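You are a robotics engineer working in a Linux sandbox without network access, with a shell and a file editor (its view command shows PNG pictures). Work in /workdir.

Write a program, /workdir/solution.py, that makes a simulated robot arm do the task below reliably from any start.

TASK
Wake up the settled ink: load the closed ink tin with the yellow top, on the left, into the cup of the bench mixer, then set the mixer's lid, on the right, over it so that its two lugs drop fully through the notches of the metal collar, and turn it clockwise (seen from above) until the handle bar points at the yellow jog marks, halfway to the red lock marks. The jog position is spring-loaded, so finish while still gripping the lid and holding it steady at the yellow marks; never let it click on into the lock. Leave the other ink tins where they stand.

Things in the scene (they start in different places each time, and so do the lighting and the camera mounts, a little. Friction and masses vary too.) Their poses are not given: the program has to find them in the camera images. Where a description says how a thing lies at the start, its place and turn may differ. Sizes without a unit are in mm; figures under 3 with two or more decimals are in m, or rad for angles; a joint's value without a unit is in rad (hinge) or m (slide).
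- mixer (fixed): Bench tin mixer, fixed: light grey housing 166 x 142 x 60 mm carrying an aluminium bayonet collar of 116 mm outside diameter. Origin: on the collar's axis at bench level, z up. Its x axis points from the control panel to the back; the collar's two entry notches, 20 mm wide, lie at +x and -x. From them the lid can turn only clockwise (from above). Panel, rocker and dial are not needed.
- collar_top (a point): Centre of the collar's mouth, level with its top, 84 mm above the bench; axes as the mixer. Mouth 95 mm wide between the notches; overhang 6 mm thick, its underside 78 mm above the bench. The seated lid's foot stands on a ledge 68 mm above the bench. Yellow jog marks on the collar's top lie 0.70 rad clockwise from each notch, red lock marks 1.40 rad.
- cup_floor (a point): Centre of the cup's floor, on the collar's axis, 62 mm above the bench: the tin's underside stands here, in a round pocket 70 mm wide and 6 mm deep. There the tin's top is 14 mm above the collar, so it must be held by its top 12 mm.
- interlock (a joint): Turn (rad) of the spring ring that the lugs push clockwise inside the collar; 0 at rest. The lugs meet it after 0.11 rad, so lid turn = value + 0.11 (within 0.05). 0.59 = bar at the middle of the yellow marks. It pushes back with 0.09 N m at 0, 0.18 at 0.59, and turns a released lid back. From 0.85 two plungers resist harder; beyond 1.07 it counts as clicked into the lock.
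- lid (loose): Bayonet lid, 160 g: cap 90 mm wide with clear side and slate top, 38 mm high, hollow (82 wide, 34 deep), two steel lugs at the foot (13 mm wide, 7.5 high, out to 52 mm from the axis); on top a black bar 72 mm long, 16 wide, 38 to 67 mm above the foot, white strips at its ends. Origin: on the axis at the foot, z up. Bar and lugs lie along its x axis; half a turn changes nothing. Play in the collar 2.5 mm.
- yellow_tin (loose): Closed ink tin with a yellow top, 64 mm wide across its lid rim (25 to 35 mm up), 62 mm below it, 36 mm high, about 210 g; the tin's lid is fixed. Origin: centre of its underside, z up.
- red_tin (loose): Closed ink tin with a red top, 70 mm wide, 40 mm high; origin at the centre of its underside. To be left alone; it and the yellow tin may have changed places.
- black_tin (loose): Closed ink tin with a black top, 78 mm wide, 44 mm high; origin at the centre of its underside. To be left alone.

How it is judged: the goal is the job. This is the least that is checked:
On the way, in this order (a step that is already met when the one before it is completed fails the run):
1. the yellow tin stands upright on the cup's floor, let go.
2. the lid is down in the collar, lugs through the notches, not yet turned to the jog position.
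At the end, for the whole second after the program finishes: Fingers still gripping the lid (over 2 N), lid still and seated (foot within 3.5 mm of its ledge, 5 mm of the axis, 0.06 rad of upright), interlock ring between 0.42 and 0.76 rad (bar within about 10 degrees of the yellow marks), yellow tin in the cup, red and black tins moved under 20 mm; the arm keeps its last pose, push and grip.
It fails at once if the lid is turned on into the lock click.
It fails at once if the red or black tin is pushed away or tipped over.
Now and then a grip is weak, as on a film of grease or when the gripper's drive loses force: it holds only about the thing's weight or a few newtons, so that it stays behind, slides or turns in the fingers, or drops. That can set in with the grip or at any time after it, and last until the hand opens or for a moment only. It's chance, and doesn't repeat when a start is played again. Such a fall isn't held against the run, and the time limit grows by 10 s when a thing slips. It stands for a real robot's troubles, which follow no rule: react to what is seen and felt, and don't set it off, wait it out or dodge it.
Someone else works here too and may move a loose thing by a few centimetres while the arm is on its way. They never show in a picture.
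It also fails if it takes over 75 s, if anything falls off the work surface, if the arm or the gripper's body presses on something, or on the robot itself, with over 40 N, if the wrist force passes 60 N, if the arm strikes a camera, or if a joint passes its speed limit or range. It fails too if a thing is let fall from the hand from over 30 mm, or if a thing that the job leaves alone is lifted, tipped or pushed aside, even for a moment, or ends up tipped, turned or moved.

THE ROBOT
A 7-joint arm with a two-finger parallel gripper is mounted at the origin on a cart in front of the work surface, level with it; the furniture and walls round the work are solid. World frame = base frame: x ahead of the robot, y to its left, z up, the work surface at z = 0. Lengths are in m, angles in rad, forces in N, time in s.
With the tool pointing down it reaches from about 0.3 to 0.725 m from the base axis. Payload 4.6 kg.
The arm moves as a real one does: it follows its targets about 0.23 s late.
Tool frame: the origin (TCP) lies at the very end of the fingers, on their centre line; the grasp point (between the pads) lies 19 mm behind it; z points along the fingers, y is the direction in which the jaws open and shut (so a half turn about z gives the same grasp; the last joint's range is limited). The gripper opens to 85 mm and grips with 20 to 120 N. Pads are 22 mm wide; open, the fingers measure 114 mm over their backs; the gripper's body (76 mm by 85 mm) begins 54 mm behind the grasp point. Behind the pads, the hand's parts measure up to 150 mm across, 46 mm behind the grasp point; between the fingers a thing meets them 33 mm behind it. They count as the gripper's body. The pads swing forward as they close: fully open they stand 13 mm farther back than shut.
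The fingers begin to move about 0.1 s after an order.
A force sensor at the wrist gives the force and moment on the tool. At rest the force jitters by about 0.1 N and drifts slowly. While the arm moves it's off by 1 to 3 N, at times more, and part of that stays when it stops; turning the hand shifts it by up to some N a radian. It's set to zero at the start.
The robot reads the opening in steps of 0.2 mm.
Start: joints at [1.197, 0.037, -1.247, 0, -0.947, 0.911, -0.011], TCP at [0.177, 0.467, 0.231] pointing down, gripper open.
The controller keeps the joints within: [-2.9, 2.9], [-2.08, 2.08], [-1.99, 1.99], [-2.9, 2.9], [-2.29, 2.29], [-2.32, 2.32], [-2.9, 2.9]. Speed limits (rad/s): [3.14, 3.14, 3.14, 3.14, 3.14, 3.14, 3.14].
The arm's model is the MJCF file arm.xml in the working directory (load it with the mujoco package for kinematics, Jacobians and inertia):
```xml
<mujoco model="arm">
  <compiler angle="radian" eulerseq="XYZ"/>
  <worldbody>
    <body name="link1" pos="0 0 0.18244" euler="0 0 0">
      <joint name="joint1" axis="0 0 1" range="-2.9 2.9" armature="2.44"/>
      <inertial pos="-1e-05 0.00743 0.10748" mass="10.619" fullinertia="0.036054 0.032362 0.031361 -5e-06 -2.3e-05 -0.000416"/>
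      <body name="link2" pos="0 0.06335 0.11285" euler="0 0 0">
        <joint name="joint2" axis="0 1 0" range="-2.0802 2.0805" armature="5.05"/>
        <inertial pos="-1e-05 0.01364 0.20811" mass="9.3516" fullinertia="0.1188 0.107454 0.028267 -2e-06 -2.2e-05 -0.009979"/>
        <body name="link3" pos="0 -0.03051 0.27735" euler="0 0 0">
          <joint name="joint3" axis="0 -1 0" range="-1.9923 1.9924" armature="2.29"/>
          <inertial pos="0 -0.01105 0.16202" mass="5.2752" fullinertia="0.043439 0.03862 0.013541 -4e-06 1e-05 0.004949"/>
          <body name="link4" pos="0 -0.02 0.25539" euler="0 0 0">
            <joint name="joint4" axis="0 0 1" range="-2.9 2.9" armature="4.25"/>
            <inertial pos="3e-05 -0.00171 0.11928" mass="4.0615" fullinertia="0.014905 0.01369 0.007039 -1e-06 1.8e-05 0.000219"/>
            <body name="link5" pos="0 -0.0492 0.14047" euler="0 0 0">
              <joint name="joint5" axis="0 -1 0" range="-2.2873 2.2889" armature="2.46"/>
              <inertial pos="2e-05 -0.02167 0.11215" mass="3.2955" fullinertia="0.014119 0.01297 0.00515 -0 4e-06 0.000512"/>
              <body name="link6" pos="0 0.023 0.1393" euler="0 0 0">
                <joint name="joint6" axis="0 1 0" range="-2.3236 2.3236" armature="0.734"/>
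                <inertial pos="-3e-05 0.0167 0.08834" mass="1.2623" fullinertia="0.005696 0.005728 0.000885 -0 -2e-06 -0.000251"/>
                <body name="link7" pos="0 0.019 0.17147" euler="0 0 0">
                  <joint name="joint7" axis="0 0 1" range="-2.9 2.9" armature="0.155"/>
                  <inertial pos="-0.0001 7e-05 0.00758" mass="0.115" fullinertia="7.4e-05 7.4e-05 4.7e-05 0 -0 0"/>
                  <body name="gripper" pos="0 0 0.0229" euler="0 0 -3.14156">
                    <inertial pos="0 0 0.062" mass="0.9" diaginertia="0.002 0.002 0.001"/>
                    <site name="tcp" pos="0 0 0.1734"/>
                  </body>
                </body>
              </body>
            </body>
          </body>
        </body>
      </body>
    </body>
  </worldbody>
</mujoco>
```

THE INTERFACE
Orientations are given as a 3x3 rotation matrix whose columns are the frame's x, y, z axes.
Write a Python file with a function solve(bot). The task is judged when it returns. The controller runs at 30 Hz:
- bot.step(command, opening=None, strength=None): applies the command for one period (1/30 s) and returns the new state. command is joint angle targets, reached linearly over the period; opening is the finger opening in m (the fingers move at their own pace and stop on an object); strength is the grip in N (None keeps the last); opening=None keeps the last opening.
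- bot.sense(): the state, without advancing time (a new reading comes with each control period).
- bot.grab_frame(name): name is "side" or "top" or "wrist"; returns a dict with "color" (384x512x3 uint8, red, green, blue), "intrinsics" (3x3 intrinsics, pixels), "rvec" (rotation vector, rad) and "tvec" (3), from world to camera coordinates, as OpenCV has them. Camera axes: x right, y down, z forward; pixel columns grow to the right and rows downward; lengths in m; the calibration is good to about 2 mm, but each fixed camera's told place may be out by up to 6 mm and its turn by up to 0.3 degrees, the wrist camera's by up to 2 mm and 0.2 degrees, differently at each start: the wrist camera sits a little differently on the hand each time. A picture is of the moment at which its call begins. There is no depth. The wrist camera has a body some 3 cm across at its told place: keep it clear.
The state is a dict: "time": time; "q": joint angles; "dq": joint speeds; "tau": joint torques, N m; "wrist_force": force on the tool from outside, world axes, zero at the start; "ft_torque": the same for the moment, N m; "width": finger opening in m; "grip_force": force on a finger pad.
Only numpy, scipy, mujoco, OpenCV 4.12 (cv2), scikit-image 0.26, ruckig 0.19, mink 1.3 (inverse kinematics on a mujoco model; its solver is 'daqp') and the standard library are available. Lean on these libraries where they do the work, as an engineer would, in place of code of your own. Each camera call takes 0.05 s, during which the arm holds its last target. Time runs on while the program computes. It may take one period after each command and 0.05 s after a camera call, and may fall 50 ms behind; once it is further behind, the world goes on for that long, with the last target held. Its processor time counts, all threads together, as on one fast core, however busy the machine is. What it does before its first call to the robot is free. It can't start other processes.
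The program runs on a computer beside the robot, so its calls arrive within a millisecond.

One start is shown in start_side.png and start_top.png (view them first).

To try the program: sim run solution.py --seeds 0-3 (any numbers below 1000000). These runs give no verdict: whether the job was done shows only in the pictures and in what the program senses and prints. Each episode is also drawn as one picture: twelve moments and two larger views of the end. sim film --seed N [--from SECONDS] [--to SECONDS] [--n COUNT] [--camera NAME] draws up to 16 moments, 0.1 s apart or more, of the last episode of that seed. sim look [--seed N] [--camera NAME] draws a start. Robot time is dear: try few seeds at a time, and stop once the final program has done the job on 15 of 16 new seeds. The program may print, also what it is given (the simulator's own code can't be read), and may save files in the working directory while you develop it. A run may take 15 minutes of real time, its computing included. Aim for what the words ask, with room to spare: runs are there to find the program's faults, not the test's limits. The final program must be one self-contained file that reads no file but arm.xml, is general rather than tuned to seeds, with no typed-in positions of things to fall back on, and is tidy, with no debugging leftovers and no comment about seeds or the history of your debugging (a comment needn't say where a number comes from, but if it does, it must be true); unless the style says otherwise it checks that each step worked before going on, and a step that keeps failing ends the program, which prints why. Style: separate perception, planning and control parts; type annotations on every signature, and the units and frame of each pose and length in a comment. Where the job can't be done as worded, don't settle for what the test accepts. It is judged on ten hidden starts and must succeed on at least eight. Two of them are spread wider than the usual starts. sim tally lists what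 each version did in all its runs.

View /workdir/start_side.png

View /workdir/start_top.png

```bash
cd /workdir; ls -la; sim --help; sim run --help; sim film --help; sim look --help; nproc; python -V
```

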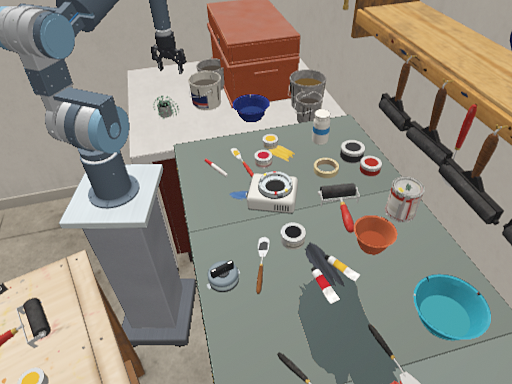

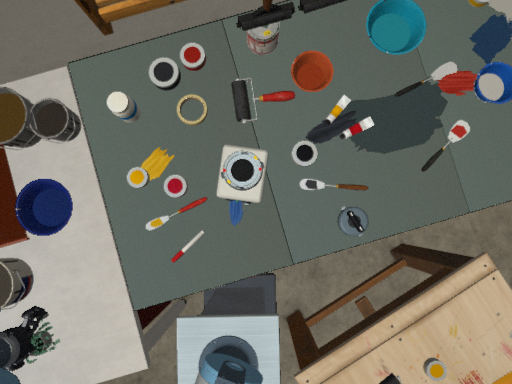

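```text
total 612
drwxr-xr-x  3 agent agent   4096 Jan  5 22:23 .
drwxr-xr-x 23 root  root    4096 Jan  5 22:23 ..
-rw-r--r--  1 agent agent   2422 Jan  1  1970 arm.xml
drwxr-xr-x  2 agent agent   4096 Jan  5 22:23 pics
-rw-r--r--  1 agent agent 286684 Jan  1  1970 start_side.png
-rw-r--r--  1 agent agent 321345 Jan  1  1970 start_top.png
usage: sim [-h] {run,look,film,tally} ...

positional arguments:
  {run,look,film,tally}

options:
  -h, --help            show this help message and exit
usage: sim run [-h] [--seeds SEEDS] [--film] program

positional arguments:
  program

options:
  -h, --help     show this help message and exit
  --seeds SEEDS
  --film
usage: sim film [-h] [--seed SEED] [--from START] [--to STOP] [--n N]
                [--camera CAMERA]

options:
  -h, --help       show this help message and exit
  --seed SEED
  --from START
  --to STOP
  --n N
  --camera CAMERA
usage: sim look [-h] [--seed SEED] [--camera CAMERA]

options:
  -h, --help       show this help message and exit
  --seed SEED
  --camera CAMERA
4
Python 3.13.15
```

```bash
cd /workdir; for s in 1 2 3 4; do sim look --seed $s --camera top; done; sim look --seed 1 --camera wrist; sim look --seed 1; ls pics; sim tally
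```

```text
picture: /workdir/pics/look_1.png
picture: /workdir/pics/look_2.png
picture: /workdir/pics/look_3.png
picture: /workdir/pics/look_4.png
picture: /workdir/pics/look_5.png
picture: /workdir/pics/look_6.png
look_1.png
look_2.png
look_3.png
look_4.png
look_5.png
look_6.png
no runs yet
```

```bash
cd /workdir; python -c "
import cv2,numpy as np
I=[cv2.imread(f'pics/look_{i}.png') for i in range(1,7)]
print([i.shape for i in I])
I=[cv2.resize(i,(768,576)) for i in I]
cv2.imwrite('m.png',np.vstack([np.hstack(I[k:k+2]) for k in (0,2,4)]))"
```

View /workdir/m.png

```text
[(384, 512, 3), (384, 512, 3), (384, 512, 3), (384, 512, 3), (384, 512, 3), (384, 512, 3)]
```

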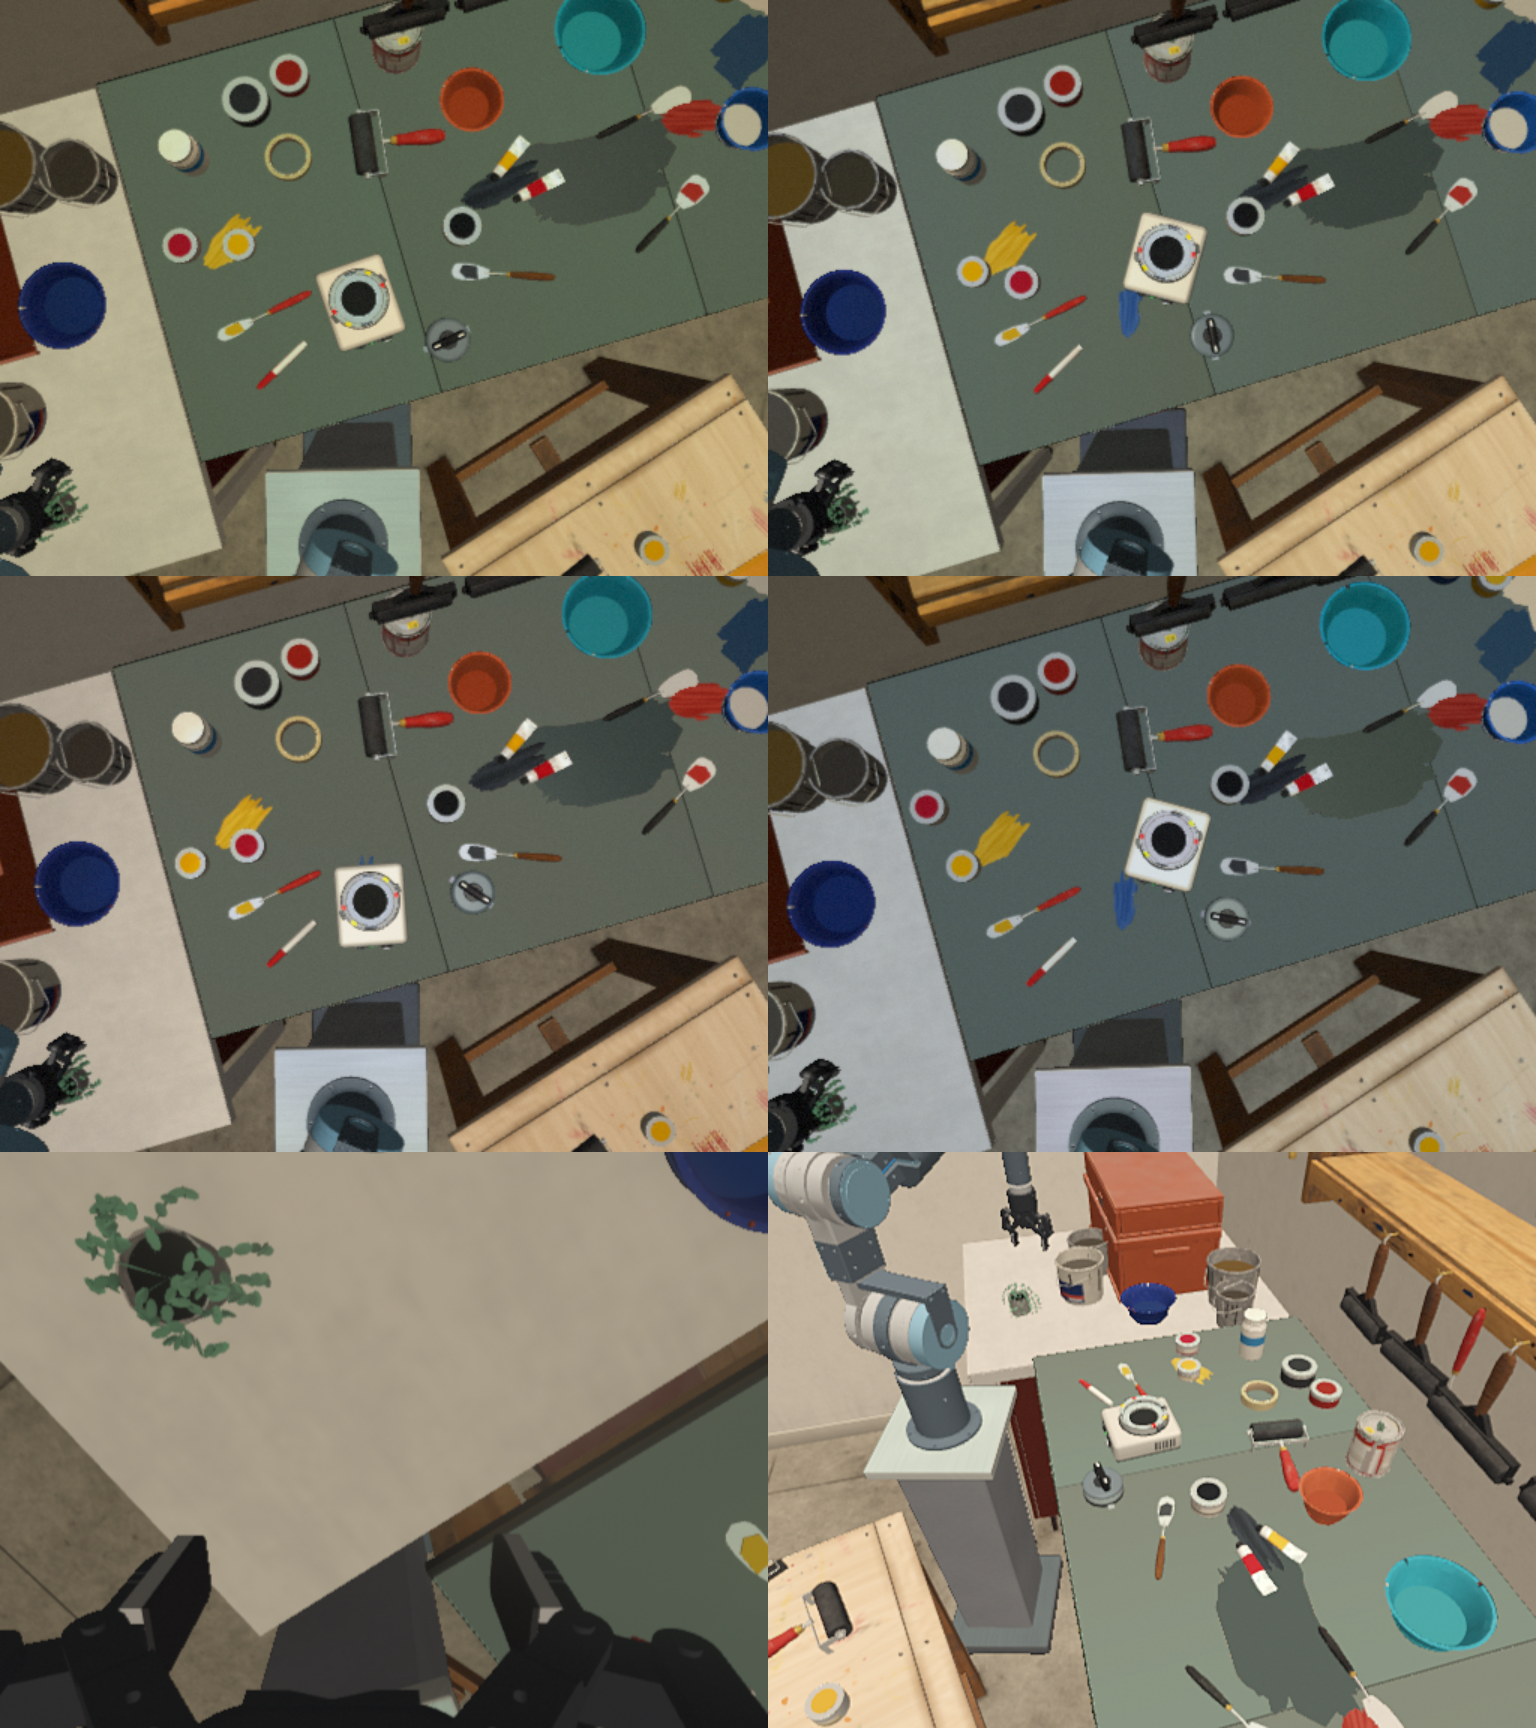

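```bash
cd /workdir; mkdir -p d; cat > probe0.py <<'E'
import numpy as np, cv2, mujoco, pickle
def solve(bot):
    np.set_printoptions(precision=4,suppress=True)
    m=mujoco.MjModel.from_xml_path('arm.xml'); d=mujoco.MjData(m)
    s=bot.sense(); print(s)
    d.qpos[:]=s['q']; mujoco.mj_forward(m,d)
    p=d.site_xpos[0]; R=d.site_xmat[0].reshape(3,3); print(p,R)
    F={}
    for n in ('top','side','wrist'):
        f=bot.grab_frame(n); F[n]=f
        Rc=cv2.Rodrigues(np.array(f['rvec']))[0]; c=-Rc.T@f['tvec']
        print(n,f['intrinsics'],c,Rc.T)
    print(R.T@(c-p),R.T@Rc.T)
    pickle.dump(F,open('d/p0.pkl','wb'))
E
sim run probe0.py --seeds 1; ls d
```

```text
seed 1: ran (1.45 s)
  peaks (forces smoothed over 0.04 s; joint_speed as a share of its limit): {'wrist_N': 0.06, 'joint_speed': 0.0}
  printed:
    {'time': 0.0, 'q': array([ 1.1967,  0.0371, -1.247 ,  0.0001, -0.9472,  0.9107, -0.0113]), 'dq': array([-0.0005, -0.0009,  0.002 ,  0.0006, -0.0004, -0.    ,  0.0001]), 'tau': array([ -0.0061, -55.5655,  52.6833,  -2.4506,   7.1325,   0.0054,
             0.0065]), 'wrist_force': array([0., 0., 0.]), 'ft_torque': array([ 0.003 , -0.0068,  0.002 ]), 'grip_force': 0.0, 'width': 0.08547}
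    [0.1774 0.4673 0.2311] [[ 0.3549  0.9349 -0.0002]
     [ 0.9349 -0.3549 -0.0004]
     [-0.0005 -0.0001 -1.    ]]
    top [[443.3897   0.     257.2968]
     [  0.     443.3897 188.2817]
     [  0.       0.       1.    ]] [ 0.4817 -0.0825  1.3865] [[-0.0193 -0.9992  0.0361]
     [-0.9998  0.0191 -0.0065]
     [ 0.0058 -0.0362 -0.9993]]
    side [[386.6512   0.     260.2988]
     [  0.     386.6512 188.9551]
     [  0.       0.       1.    ]] [ 0.5563 -1.0675  0.99  ] [[ 1.     -0.0026 -0.0095]
     [ 0.005  -0.6955  0.7185]
     [-0.0085 -0.7185 -0.6954]]
    wrist [[324.2031   0.     250.3615]
     [  0.     324.2031 192.9693]
     [  0.       0.       1.    ]] [0.2112 0.5375 0.3745] [[ 0.935  -0.3378 -0.108 ]
     [-0.3547 -0.8908 -0.2841]
     [-0.0002  0.3039 -0.9527]]
    [ 0.0775  0.0067 -0.1434] [[ 0.0003 -0.9528 -0.3035]
     [ 1.      0.0003 -0.0001]
     [ 0.0002 -0.3035  0.9528]]
1 run
p0.pkl
```

```bash
cd /workdir; cat > probe1.py <<'E'
import numpy as np, cv2, mujoco, pickle, mink
from ruckig import Ruckig, InputParameter, Trajectory
m=mujoco.MjModel.from_xml_path('arm.xml'); d=mujoco.MjData(m)
def Rd(y): return np.array([[np.cos(y),np.sin(y),0],[np.sin(y),-np.cos(y),0],[0,0,-1.]])
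def fk(q):
    d.qpos[:]=q; mujoco.mj_kinematics(m,d); return d.site_xpos[0].copy(), d.site_xmat[0].reshape(3,3).copy()
def solve(bot):
    np.set_printoptions(precision=4,suppress=True,linewidth=200)
    s=bot.sense()
    cfg=mink.Configuration(m); cfg.update(s['q'])
    ft=mink.FrameTask('tcp','site',1.,0.5); pt=mink.PostureTask(m,np.array([0,1,1,10,1,1,0])*1e-3); pt.set_target(s['q'])
    p,R=fk(s['q']); cur=[*p,np.arctan2(R[1,0],R[0,0])]
    log=[];F=[]
    def go(t):
        nonlocal cur
        i=InputParameter(4); i.current_position=cur; i.target_position=t
        i.max_velocity=[.4,.4,.3,1.8]; i.max_acceleration=[1,1,1,4]; i.max_jerk=[6,6,6,25]
        T=Trajectory(4); Ruckig(4).calculate(i,T)
        for k in range(int(T.duration*30)+25):
            x=T.at_time(min(T.duration,(k+1)/30))[0]
            ft.set_target(mink.SE3.from_rotation_and_translation(mink.SO3.from_matrix(Rd(x[3])),np.array(x[:3])))
            for _ in range(3): cfg.integrate_inplace(mink.solve_ik(cfg,[ft,pt],1.,'daqp',1e-9),1.)
            s=bot.step(cfg.q.copy()); log.append([s['time'],*x,*fk(s['q'])[0],*s['wrist_force'],*s['ft_torque']])
        cur=list(t)
        f=bot.grab_frame('wrist'); f['tcp']=fk(s['q']); F.append(f)
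        Rc=cv2.Rodrigues(np.array(f['rvec']))[0]; c=-Rc.T@f['tvec'];p,R=f['tcp']
        print(round(s['time'],2),p-t[:3],s['q'],s['wrist_force'],s['ft_torque'],R.T@(c-p))
    top=bot.grab_frame('top'); F.append(top)
    def bp(u,v,z):
        Rc=cv2.Rodrigues(np.array(top['rvec']))[0]; c=-Rc.T@top['tvec']; r=Rc.T@np.linalg.solve(top['intrinsics'],[u/1.5,v/1.5,1]); return (c+r*(z-c[2])/r[2])[:2]
    mx,tin,lid=bp(358,298,.07),bp(238,244,.036),bp(448,340,.04); print(mx,tin,lid)
    go([*tin,.15,0]);go([*tin,.07,0])
    go([*mx,.17,1.5]);go([*mx,.15,0]);go([*mx,.15,-1.5]);go([*mx,.11,0])
    go([*lid,.16,0]);go([*lid,.10,-1.1])
    pickle.dump((F,np.array(log)),open('d/p1.pkl','wb'))
E
sim run probe1.py --seeds 1; python -c "
import pickle,cv2,numpy as np
F,L=pickle.load(open('d/p1.pkl','rb'))
I=[f['color'][...,::-1] for f in F]
I[0]=cv2.resize(I[0][100:292,90:346],(512,384),interpolation=cv2.INTER_CUBIC)
cv2.imwrite('m.png',np.vstack([np.hstack(I[k:k+3]) for k in (0,3,6)]))
np.set_printoptions(precision=4,suppress=True,linewidth=200)
print(L[60:110:2][:,[0,3,5,6,7,8,9,10]])"
```

View /workdir/m.png

```text
seed 1: ran (18.72 s)
  peaks (forces smoothed over 0.04 s; joint_speed as a share of its limit): {'wrist_N': 1.05, 'joint_speed': 0.68}
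  printed:
    [ 0.4995 -0.0353] [0.6144 0.2079] [ 0.4115 -0.2145]
    2.52 [-0.0001  0.0001  0.0001] [ 0.3179  0.5201 -0.9118  0.0001 -0.6903  1.0194  0.3175] [-3.6334  0.0924 -0.2025] [ 0.005   0.0242 -0.0191] [ 0.0775  0.0067 -0.1433]
    4.13 [0.     0.     0.0001] [ 0.3176  0.551  -1.0329  0.0001 -0.6756  0.882   0.3176] [-3.2975  0.3044 -0.4073] [ 0.0074  0.0235 -0.0133] [ 0.0775  0.0067 -0.1433]
    6.45 [ 0.0001 -0.     -0.    ] [-0.0816  0.0357 -1.377  -0.0002 -0.9293  0.7996 -1.5816] [ 0.3878  0.8751 -0.1196] [ 0.0036  0.0062 -0.0035] [ 0.0775  0.0067 -0.1433]
    8.77 [-0.     -0.0001  0.    ] [-0.0817  0.0392 -1.4158 -0.0002 -0.9204  0.7662 -0.0819] [-3.276  -0.1817  0.3803] [-0.0003  0.0099 -0.0228] [ 0.0775  0.0067 -0.1433]
    11.08 [-0. -0. -0.] [-0.0818  0.0392 -1.4158 -0.     -0.9204  0.7662  1.4181] [-4.2898  4.2033  0.4696] [ 0.0202  0.017  -0.0761] [ 0.0775  0.0067 -0.1433]
    13.4 [ 0. -0.  0.] [-0.0817  0.0539 -1.4871 -0.     -0.8977  0.703  -0.0816] [-3.2564 -0.0868  0.3454] [ 0.0043  0.0152 -0.011 ] [ 0.0775  0.0067 -0.1433]
    15.28 [ 0.0001  0.0002 -0.0001] [-0.4923 -0.0775 -1.4995  0.0002 -0.9787  0.7409 -0.4925] [-3.4473 -0.2066 -0.2362] [-0.0029  0.012  -0.0182] [ 0.0775  0.0067 -0.1433]
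    17.37 [0.     0.     0.0001] [-0.4926 -0.0567 -1.6103  0.     -0.9413  0.6467  0.6072] [-4.5302  2.7059 -0.0398] [ 0.0211  0.0242 -0.07  ] [ 0.0775  0.0067 -0.1433]
seed 1 drawn, picture: /workdir/pics/film_2_1.png
1 run
[[ 2.0833  0.15    0.6131  0.2092  0.1507 -2.9974  0.3529 -0.0715]
 [ 2.15    0.15    0.6135  0.2088  0.1505 -3.4295  0.193  -0.15  ]
 [ 2.2167  0.15    0.6138  0.2086  0.1503 -3.3804 -0.305  -0.3024]
 [ 2.2833  0.15    0.614   0.2084  0.1502 -3.084   0.172  -0.0731]
 [ 2.35    0.15    0.6141  0.2083  0.1502 -3.3545  0.0807 -0.1484]
 [ 2.4167  0.15    0.6142  0.2082  0.1501 -3.3626  0.1608 -0.0593]
 [ 2.4833  0.15    0.6143  0.2081  0.1501 -3.5315  0.459  -0.4095]
 [ 2.6     0.15    0.6143  0.208   0.15   -3.4851  0.1276 -0.4094]
 [ 2.6667  0.149   0.6143  0.208   0.15   -3.4707  0.2106 -0.2478]
 [ 2.7333  0.1454  0.6143  0.208   0.15   -3.7282  0.315  -0.2772]
 [ 2.8     0.1376  0.6144  0.208   0.1497 -3.6863  0.2284  0.5123]
 [ 2.8667  0.1261  0.6147  0.2081  0.1474 -3.368   0.6067  0.6974]
 [ 2.9333  0.1124  0.6149  0.2081  0.1423 -3.8771 -0.0046  1.3412]
 [ 3.      0.0985  0.6148  0.2081  0.1343 -4.092  -0.2288  0.6122]
 [ 3.0667  0.086   0.6148  0.2081  0.1242 -3.9299 -0.0984  0.3722]
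 [ 3.1333  0.0768  0.6147  0.2081  0.1127 -3.9845  0.079   0.8569]
 [ 3.2     0.0719  0.6146  0.208   0.1013 -2.4021  0.1167 -0.862 ]
 [ 3.2667  0.0702  0.6144  0.2079  0.0912 -3.3195  0.1993 -0.8721]
 [ 3.3333  0.07    0.6142  0.2079  0.0835 -3.8886  0.1003 -1.0903]
 [ 3.4     0.07    0.6142  0.2079  0.0783 -3.2656 -0.2647  0.0487]
 [ 3.4667  0.07    0.6143  0.2079  0.0751 -3.1774  0.0106  0.0875]
 [ 3.5333  0.07    0.6144  0.208   0.0732 -3.5936  0.3189 -0.2845]
 [ 3.6     0.07    0.6145  0.208   0.072  -2.9548  0.2341 -0.628 ]
 [ 3.6667  0.07    0.6145  0.208   0.0713 -3.293   0.3235 -0.2849]
 [ 3.7333  0.07    0.6145  0.208   0.0709 -3.2674  0.1618 -0.2666]]
```

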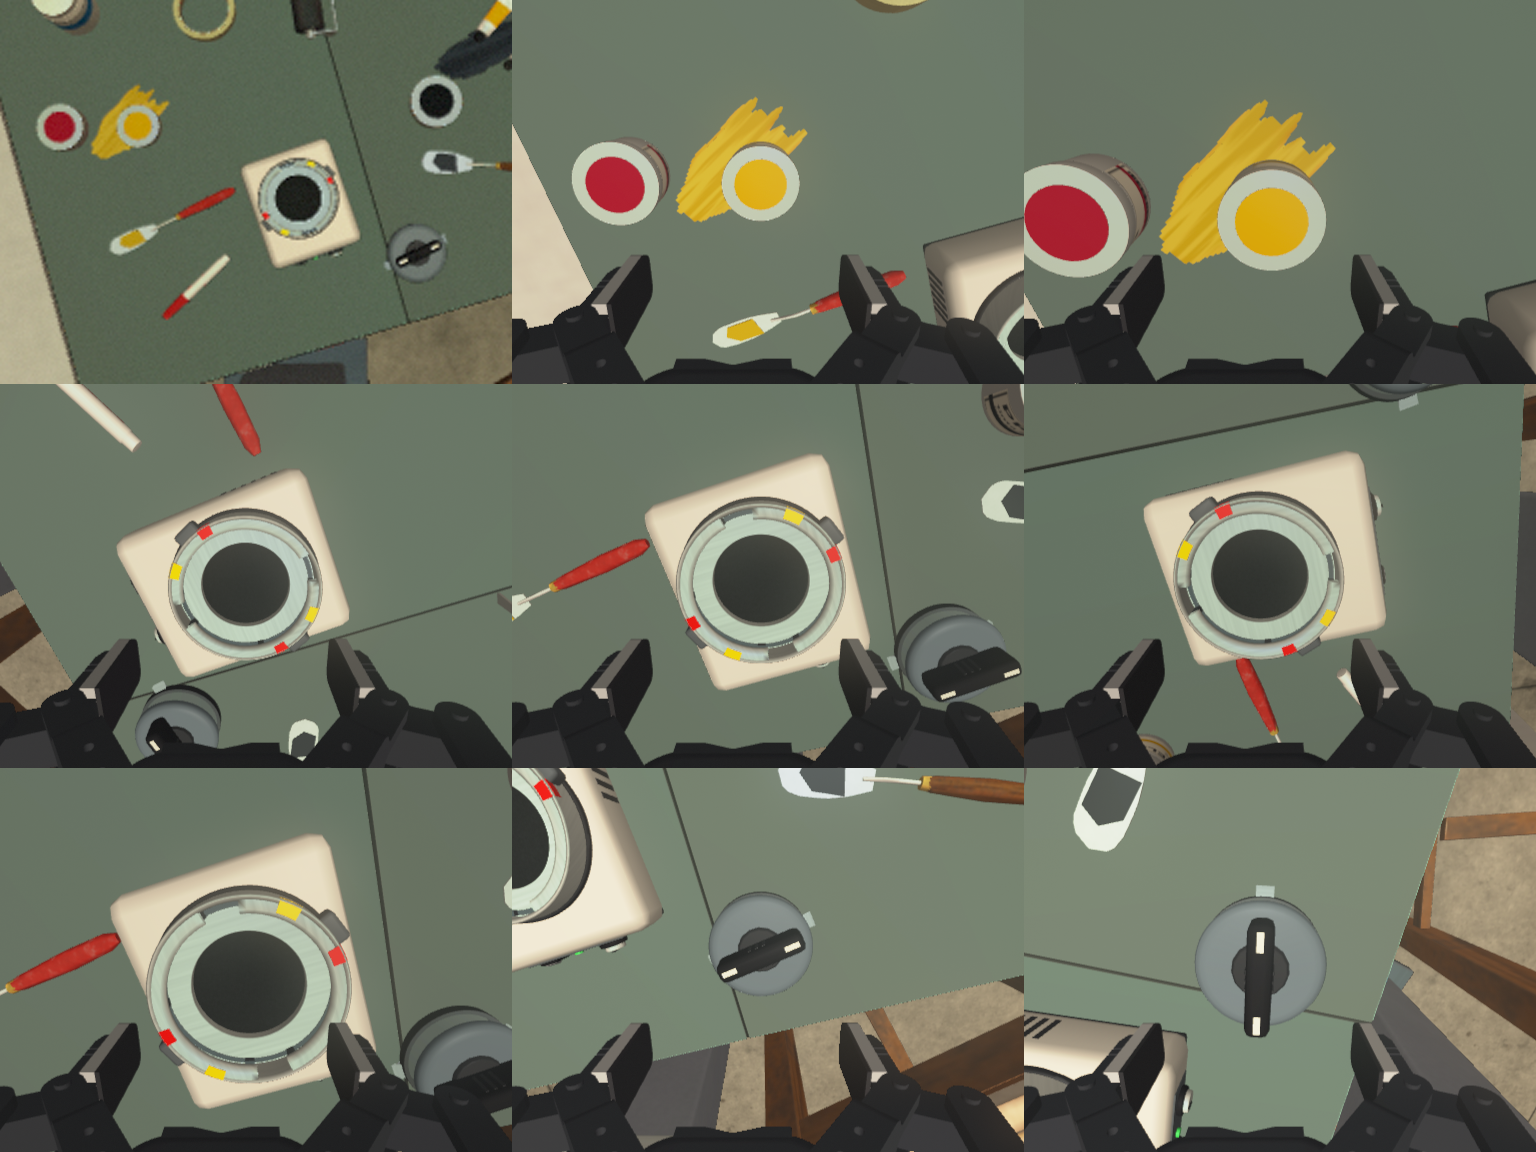

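```bash
cd /workdir; cat > an.py <<'E'
import pickle,cv2,numpy as np
np.set_printoptions(precision=2,suppress=True,linewidth=200)
F,L=pickle.load(open('d/p1.pkl','rb'))
def rect(f,c,z,half,res):
    R=cv2.Rodrigues(np.array(f['rvec']))[0]; n=int(2*half/res)+1
    A=np.array([[res,0,c[0]-half],[0,res,c[1]-half],[0,0,z],[0,0,1]])
    H=f['intrinsics']@np.c_[R,f['tvec']]@A
    return cv2.warpPerspective(f['color'],H,(n,n),flags=cv2.WARP_INVERSE_MAP|cv2.INTER_LINEAR)
def blobs(m,c,half,res):
    n,l,s,ce=cv2.connectedComponentsWithStats(m.astype(np.uint8))
    return [(np.array(c)-half+ce[i]*res,s[i,4]*res*res*1e6) for i in range(1,n) if s[i,4]>40]
mx,tin,lid=[ 0.4995,-0.0353],[0.6144,0.2079],[ 0.4115,-0.2145]
out=[]
for i,c,z in [(1,tin,.036),(2,tin,.036),(3,mx,.084),(4,mx,.084),(5,mx,.084),(6,mx,.084),(7,lid,.067),(8,lid,.067),(0,tin,.036),(0,mx,.084),(0,lid,.067),(8,lid,.038)]:
    im=rect(F[i],c,z,.075,.0004); out.append(im[...,::-1]); h=cv2.cvtColor(im,cv2.COLOR_RGB2HSV).astype(int)
    Y=(h[...,0]>18)&(h[...,0]<35)&(h[...,1]>130);Rr=((h[...,0]<10)|(h[...,0]>170))&(h[...,1]>110)&(h[...,2]>150)
    print(i,z)
    for nm,m in (('Y',Y),('R',Rr)) if c is not lid else (('W',(im[...,0]>175)),):
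        b=blobs(m,c,.075,.0004)
        print('  ',nm,[(p*1e3,round(a)) for p,a in b])
        if len(b)==2: d=b[0][0]-b[1][0]; print('     mid',(b[0][0]+b[1][0])*500,np.hypot(*d)*500,np.arctan(d[1]/d[0]))
cv2.imwrite('m.png',np.vstack([np.hstack(out[k:k+4]) for k in (0,4,8)]))
E
python an.py
```

View /workdir/m.png

```text
1 0.036
   Y [(array([635.9 , 231.16]), 3621), (array([616.94, 203.24]), 1463)]
     mid [626.42 217.2 ] 16.875454335072696 0.9742406686651696
   R []
2 0.036
   Y [(array([639.43, 229.4 ]), 3203), (array([616.88, 203.1 ]), 1476)]
     mid [628.16 216.25] 17.32340506766219 0.8619356473653406
   R []
3 0.084
   Y [(array([551.26, -64.31]), 81), (array([451.41, -23.05]), 85)]
     mid [501.33 -43.68] 54.017418453316274 -0.3918377951908842
   R [(array([526.43, -91.8 ]), 73), (array([476.44,   4.25]), 69)]
     mid [501.44 -43.77] 54.138257039762976 -1.090927880773364
4 0.084
   Y [(array([550.96, -61.42]), 78), (array([451.  , -20.08]), 84)]
     mid [500.98 -40.75] 54.080951696345835 -0.3921181677696755
   R [(array([525.97, -88.82]), 69), (array([476.03,   7.39]), 72), (array([531.86,  37.06]), 37)]
5 0.084
   Y [(array([554.03, -60.79]), 83), (array([454.16, -19.43]), 82)]
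     mid [504.1  -40.11] 54.048944484816765 -0.39270628332681257
   R [(array([529.03, -88.16]), 69), (array([479.16,   8.11]), 72), (array([509.62,  29.29]), 202)]
6 0.084
   Y [(array([550.92, -61.67]), 80), (array([450.9 , -20.18]), 83)]
     mid [500.91 -40.93] 54.14451373552881 -0.39314006427486126
   R [(array([525.83, -89.01]), 68), (array([475.93,   7.36]), 71), (array([533.48,  35.17]), 73)]
7 0.067
   W [(array([ 446.4 , -254.63]), 31), (array([ 425.31, -243.26]), 51), (array([ 404.22, -195.19]), 51)]
8 0.067
   W [(array([ 437.82, -269.12]), 45), (array([ 427.41, -242.47]), 51), (array([ 406.36, -194.36]), 51), (array([ 444.2 , -141.35]), 17)]
0 0.036
   Y [(array([620.06, 233.45]), 4127), (array([615.13, 209.09]), 1415)]
     mid [617.59 221.27] 12.425932271105975 1.371327565704061
   R []
0 0.084
   Y [(array([549.84, -55.53]), 85), (array([449.48, -14.85]), 92)]
     mid [499.66 -35.19] 54.145523052150956 -0.3850721303858816
   R [(array([524.64, -83.24]), 75), (array([474.39,  12.75]), 83)]
     mid [499.51 -35.24] 54.17369961479321 -1.0885633887249537
0 0.067
   W [(array([ 423.07, -236.64]), 15), (array([ 402.34, -189.62]), 19)]
     mid [ 412.7  -213.13] 25.690074834333224 -1.155474809287824
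8 0.038
   W [(array([ 437.27, -266.3 ]), 61), (array([ 425.23, -235.22]), 70), (array([ 400.73, -179.2 ]), 69)]
```

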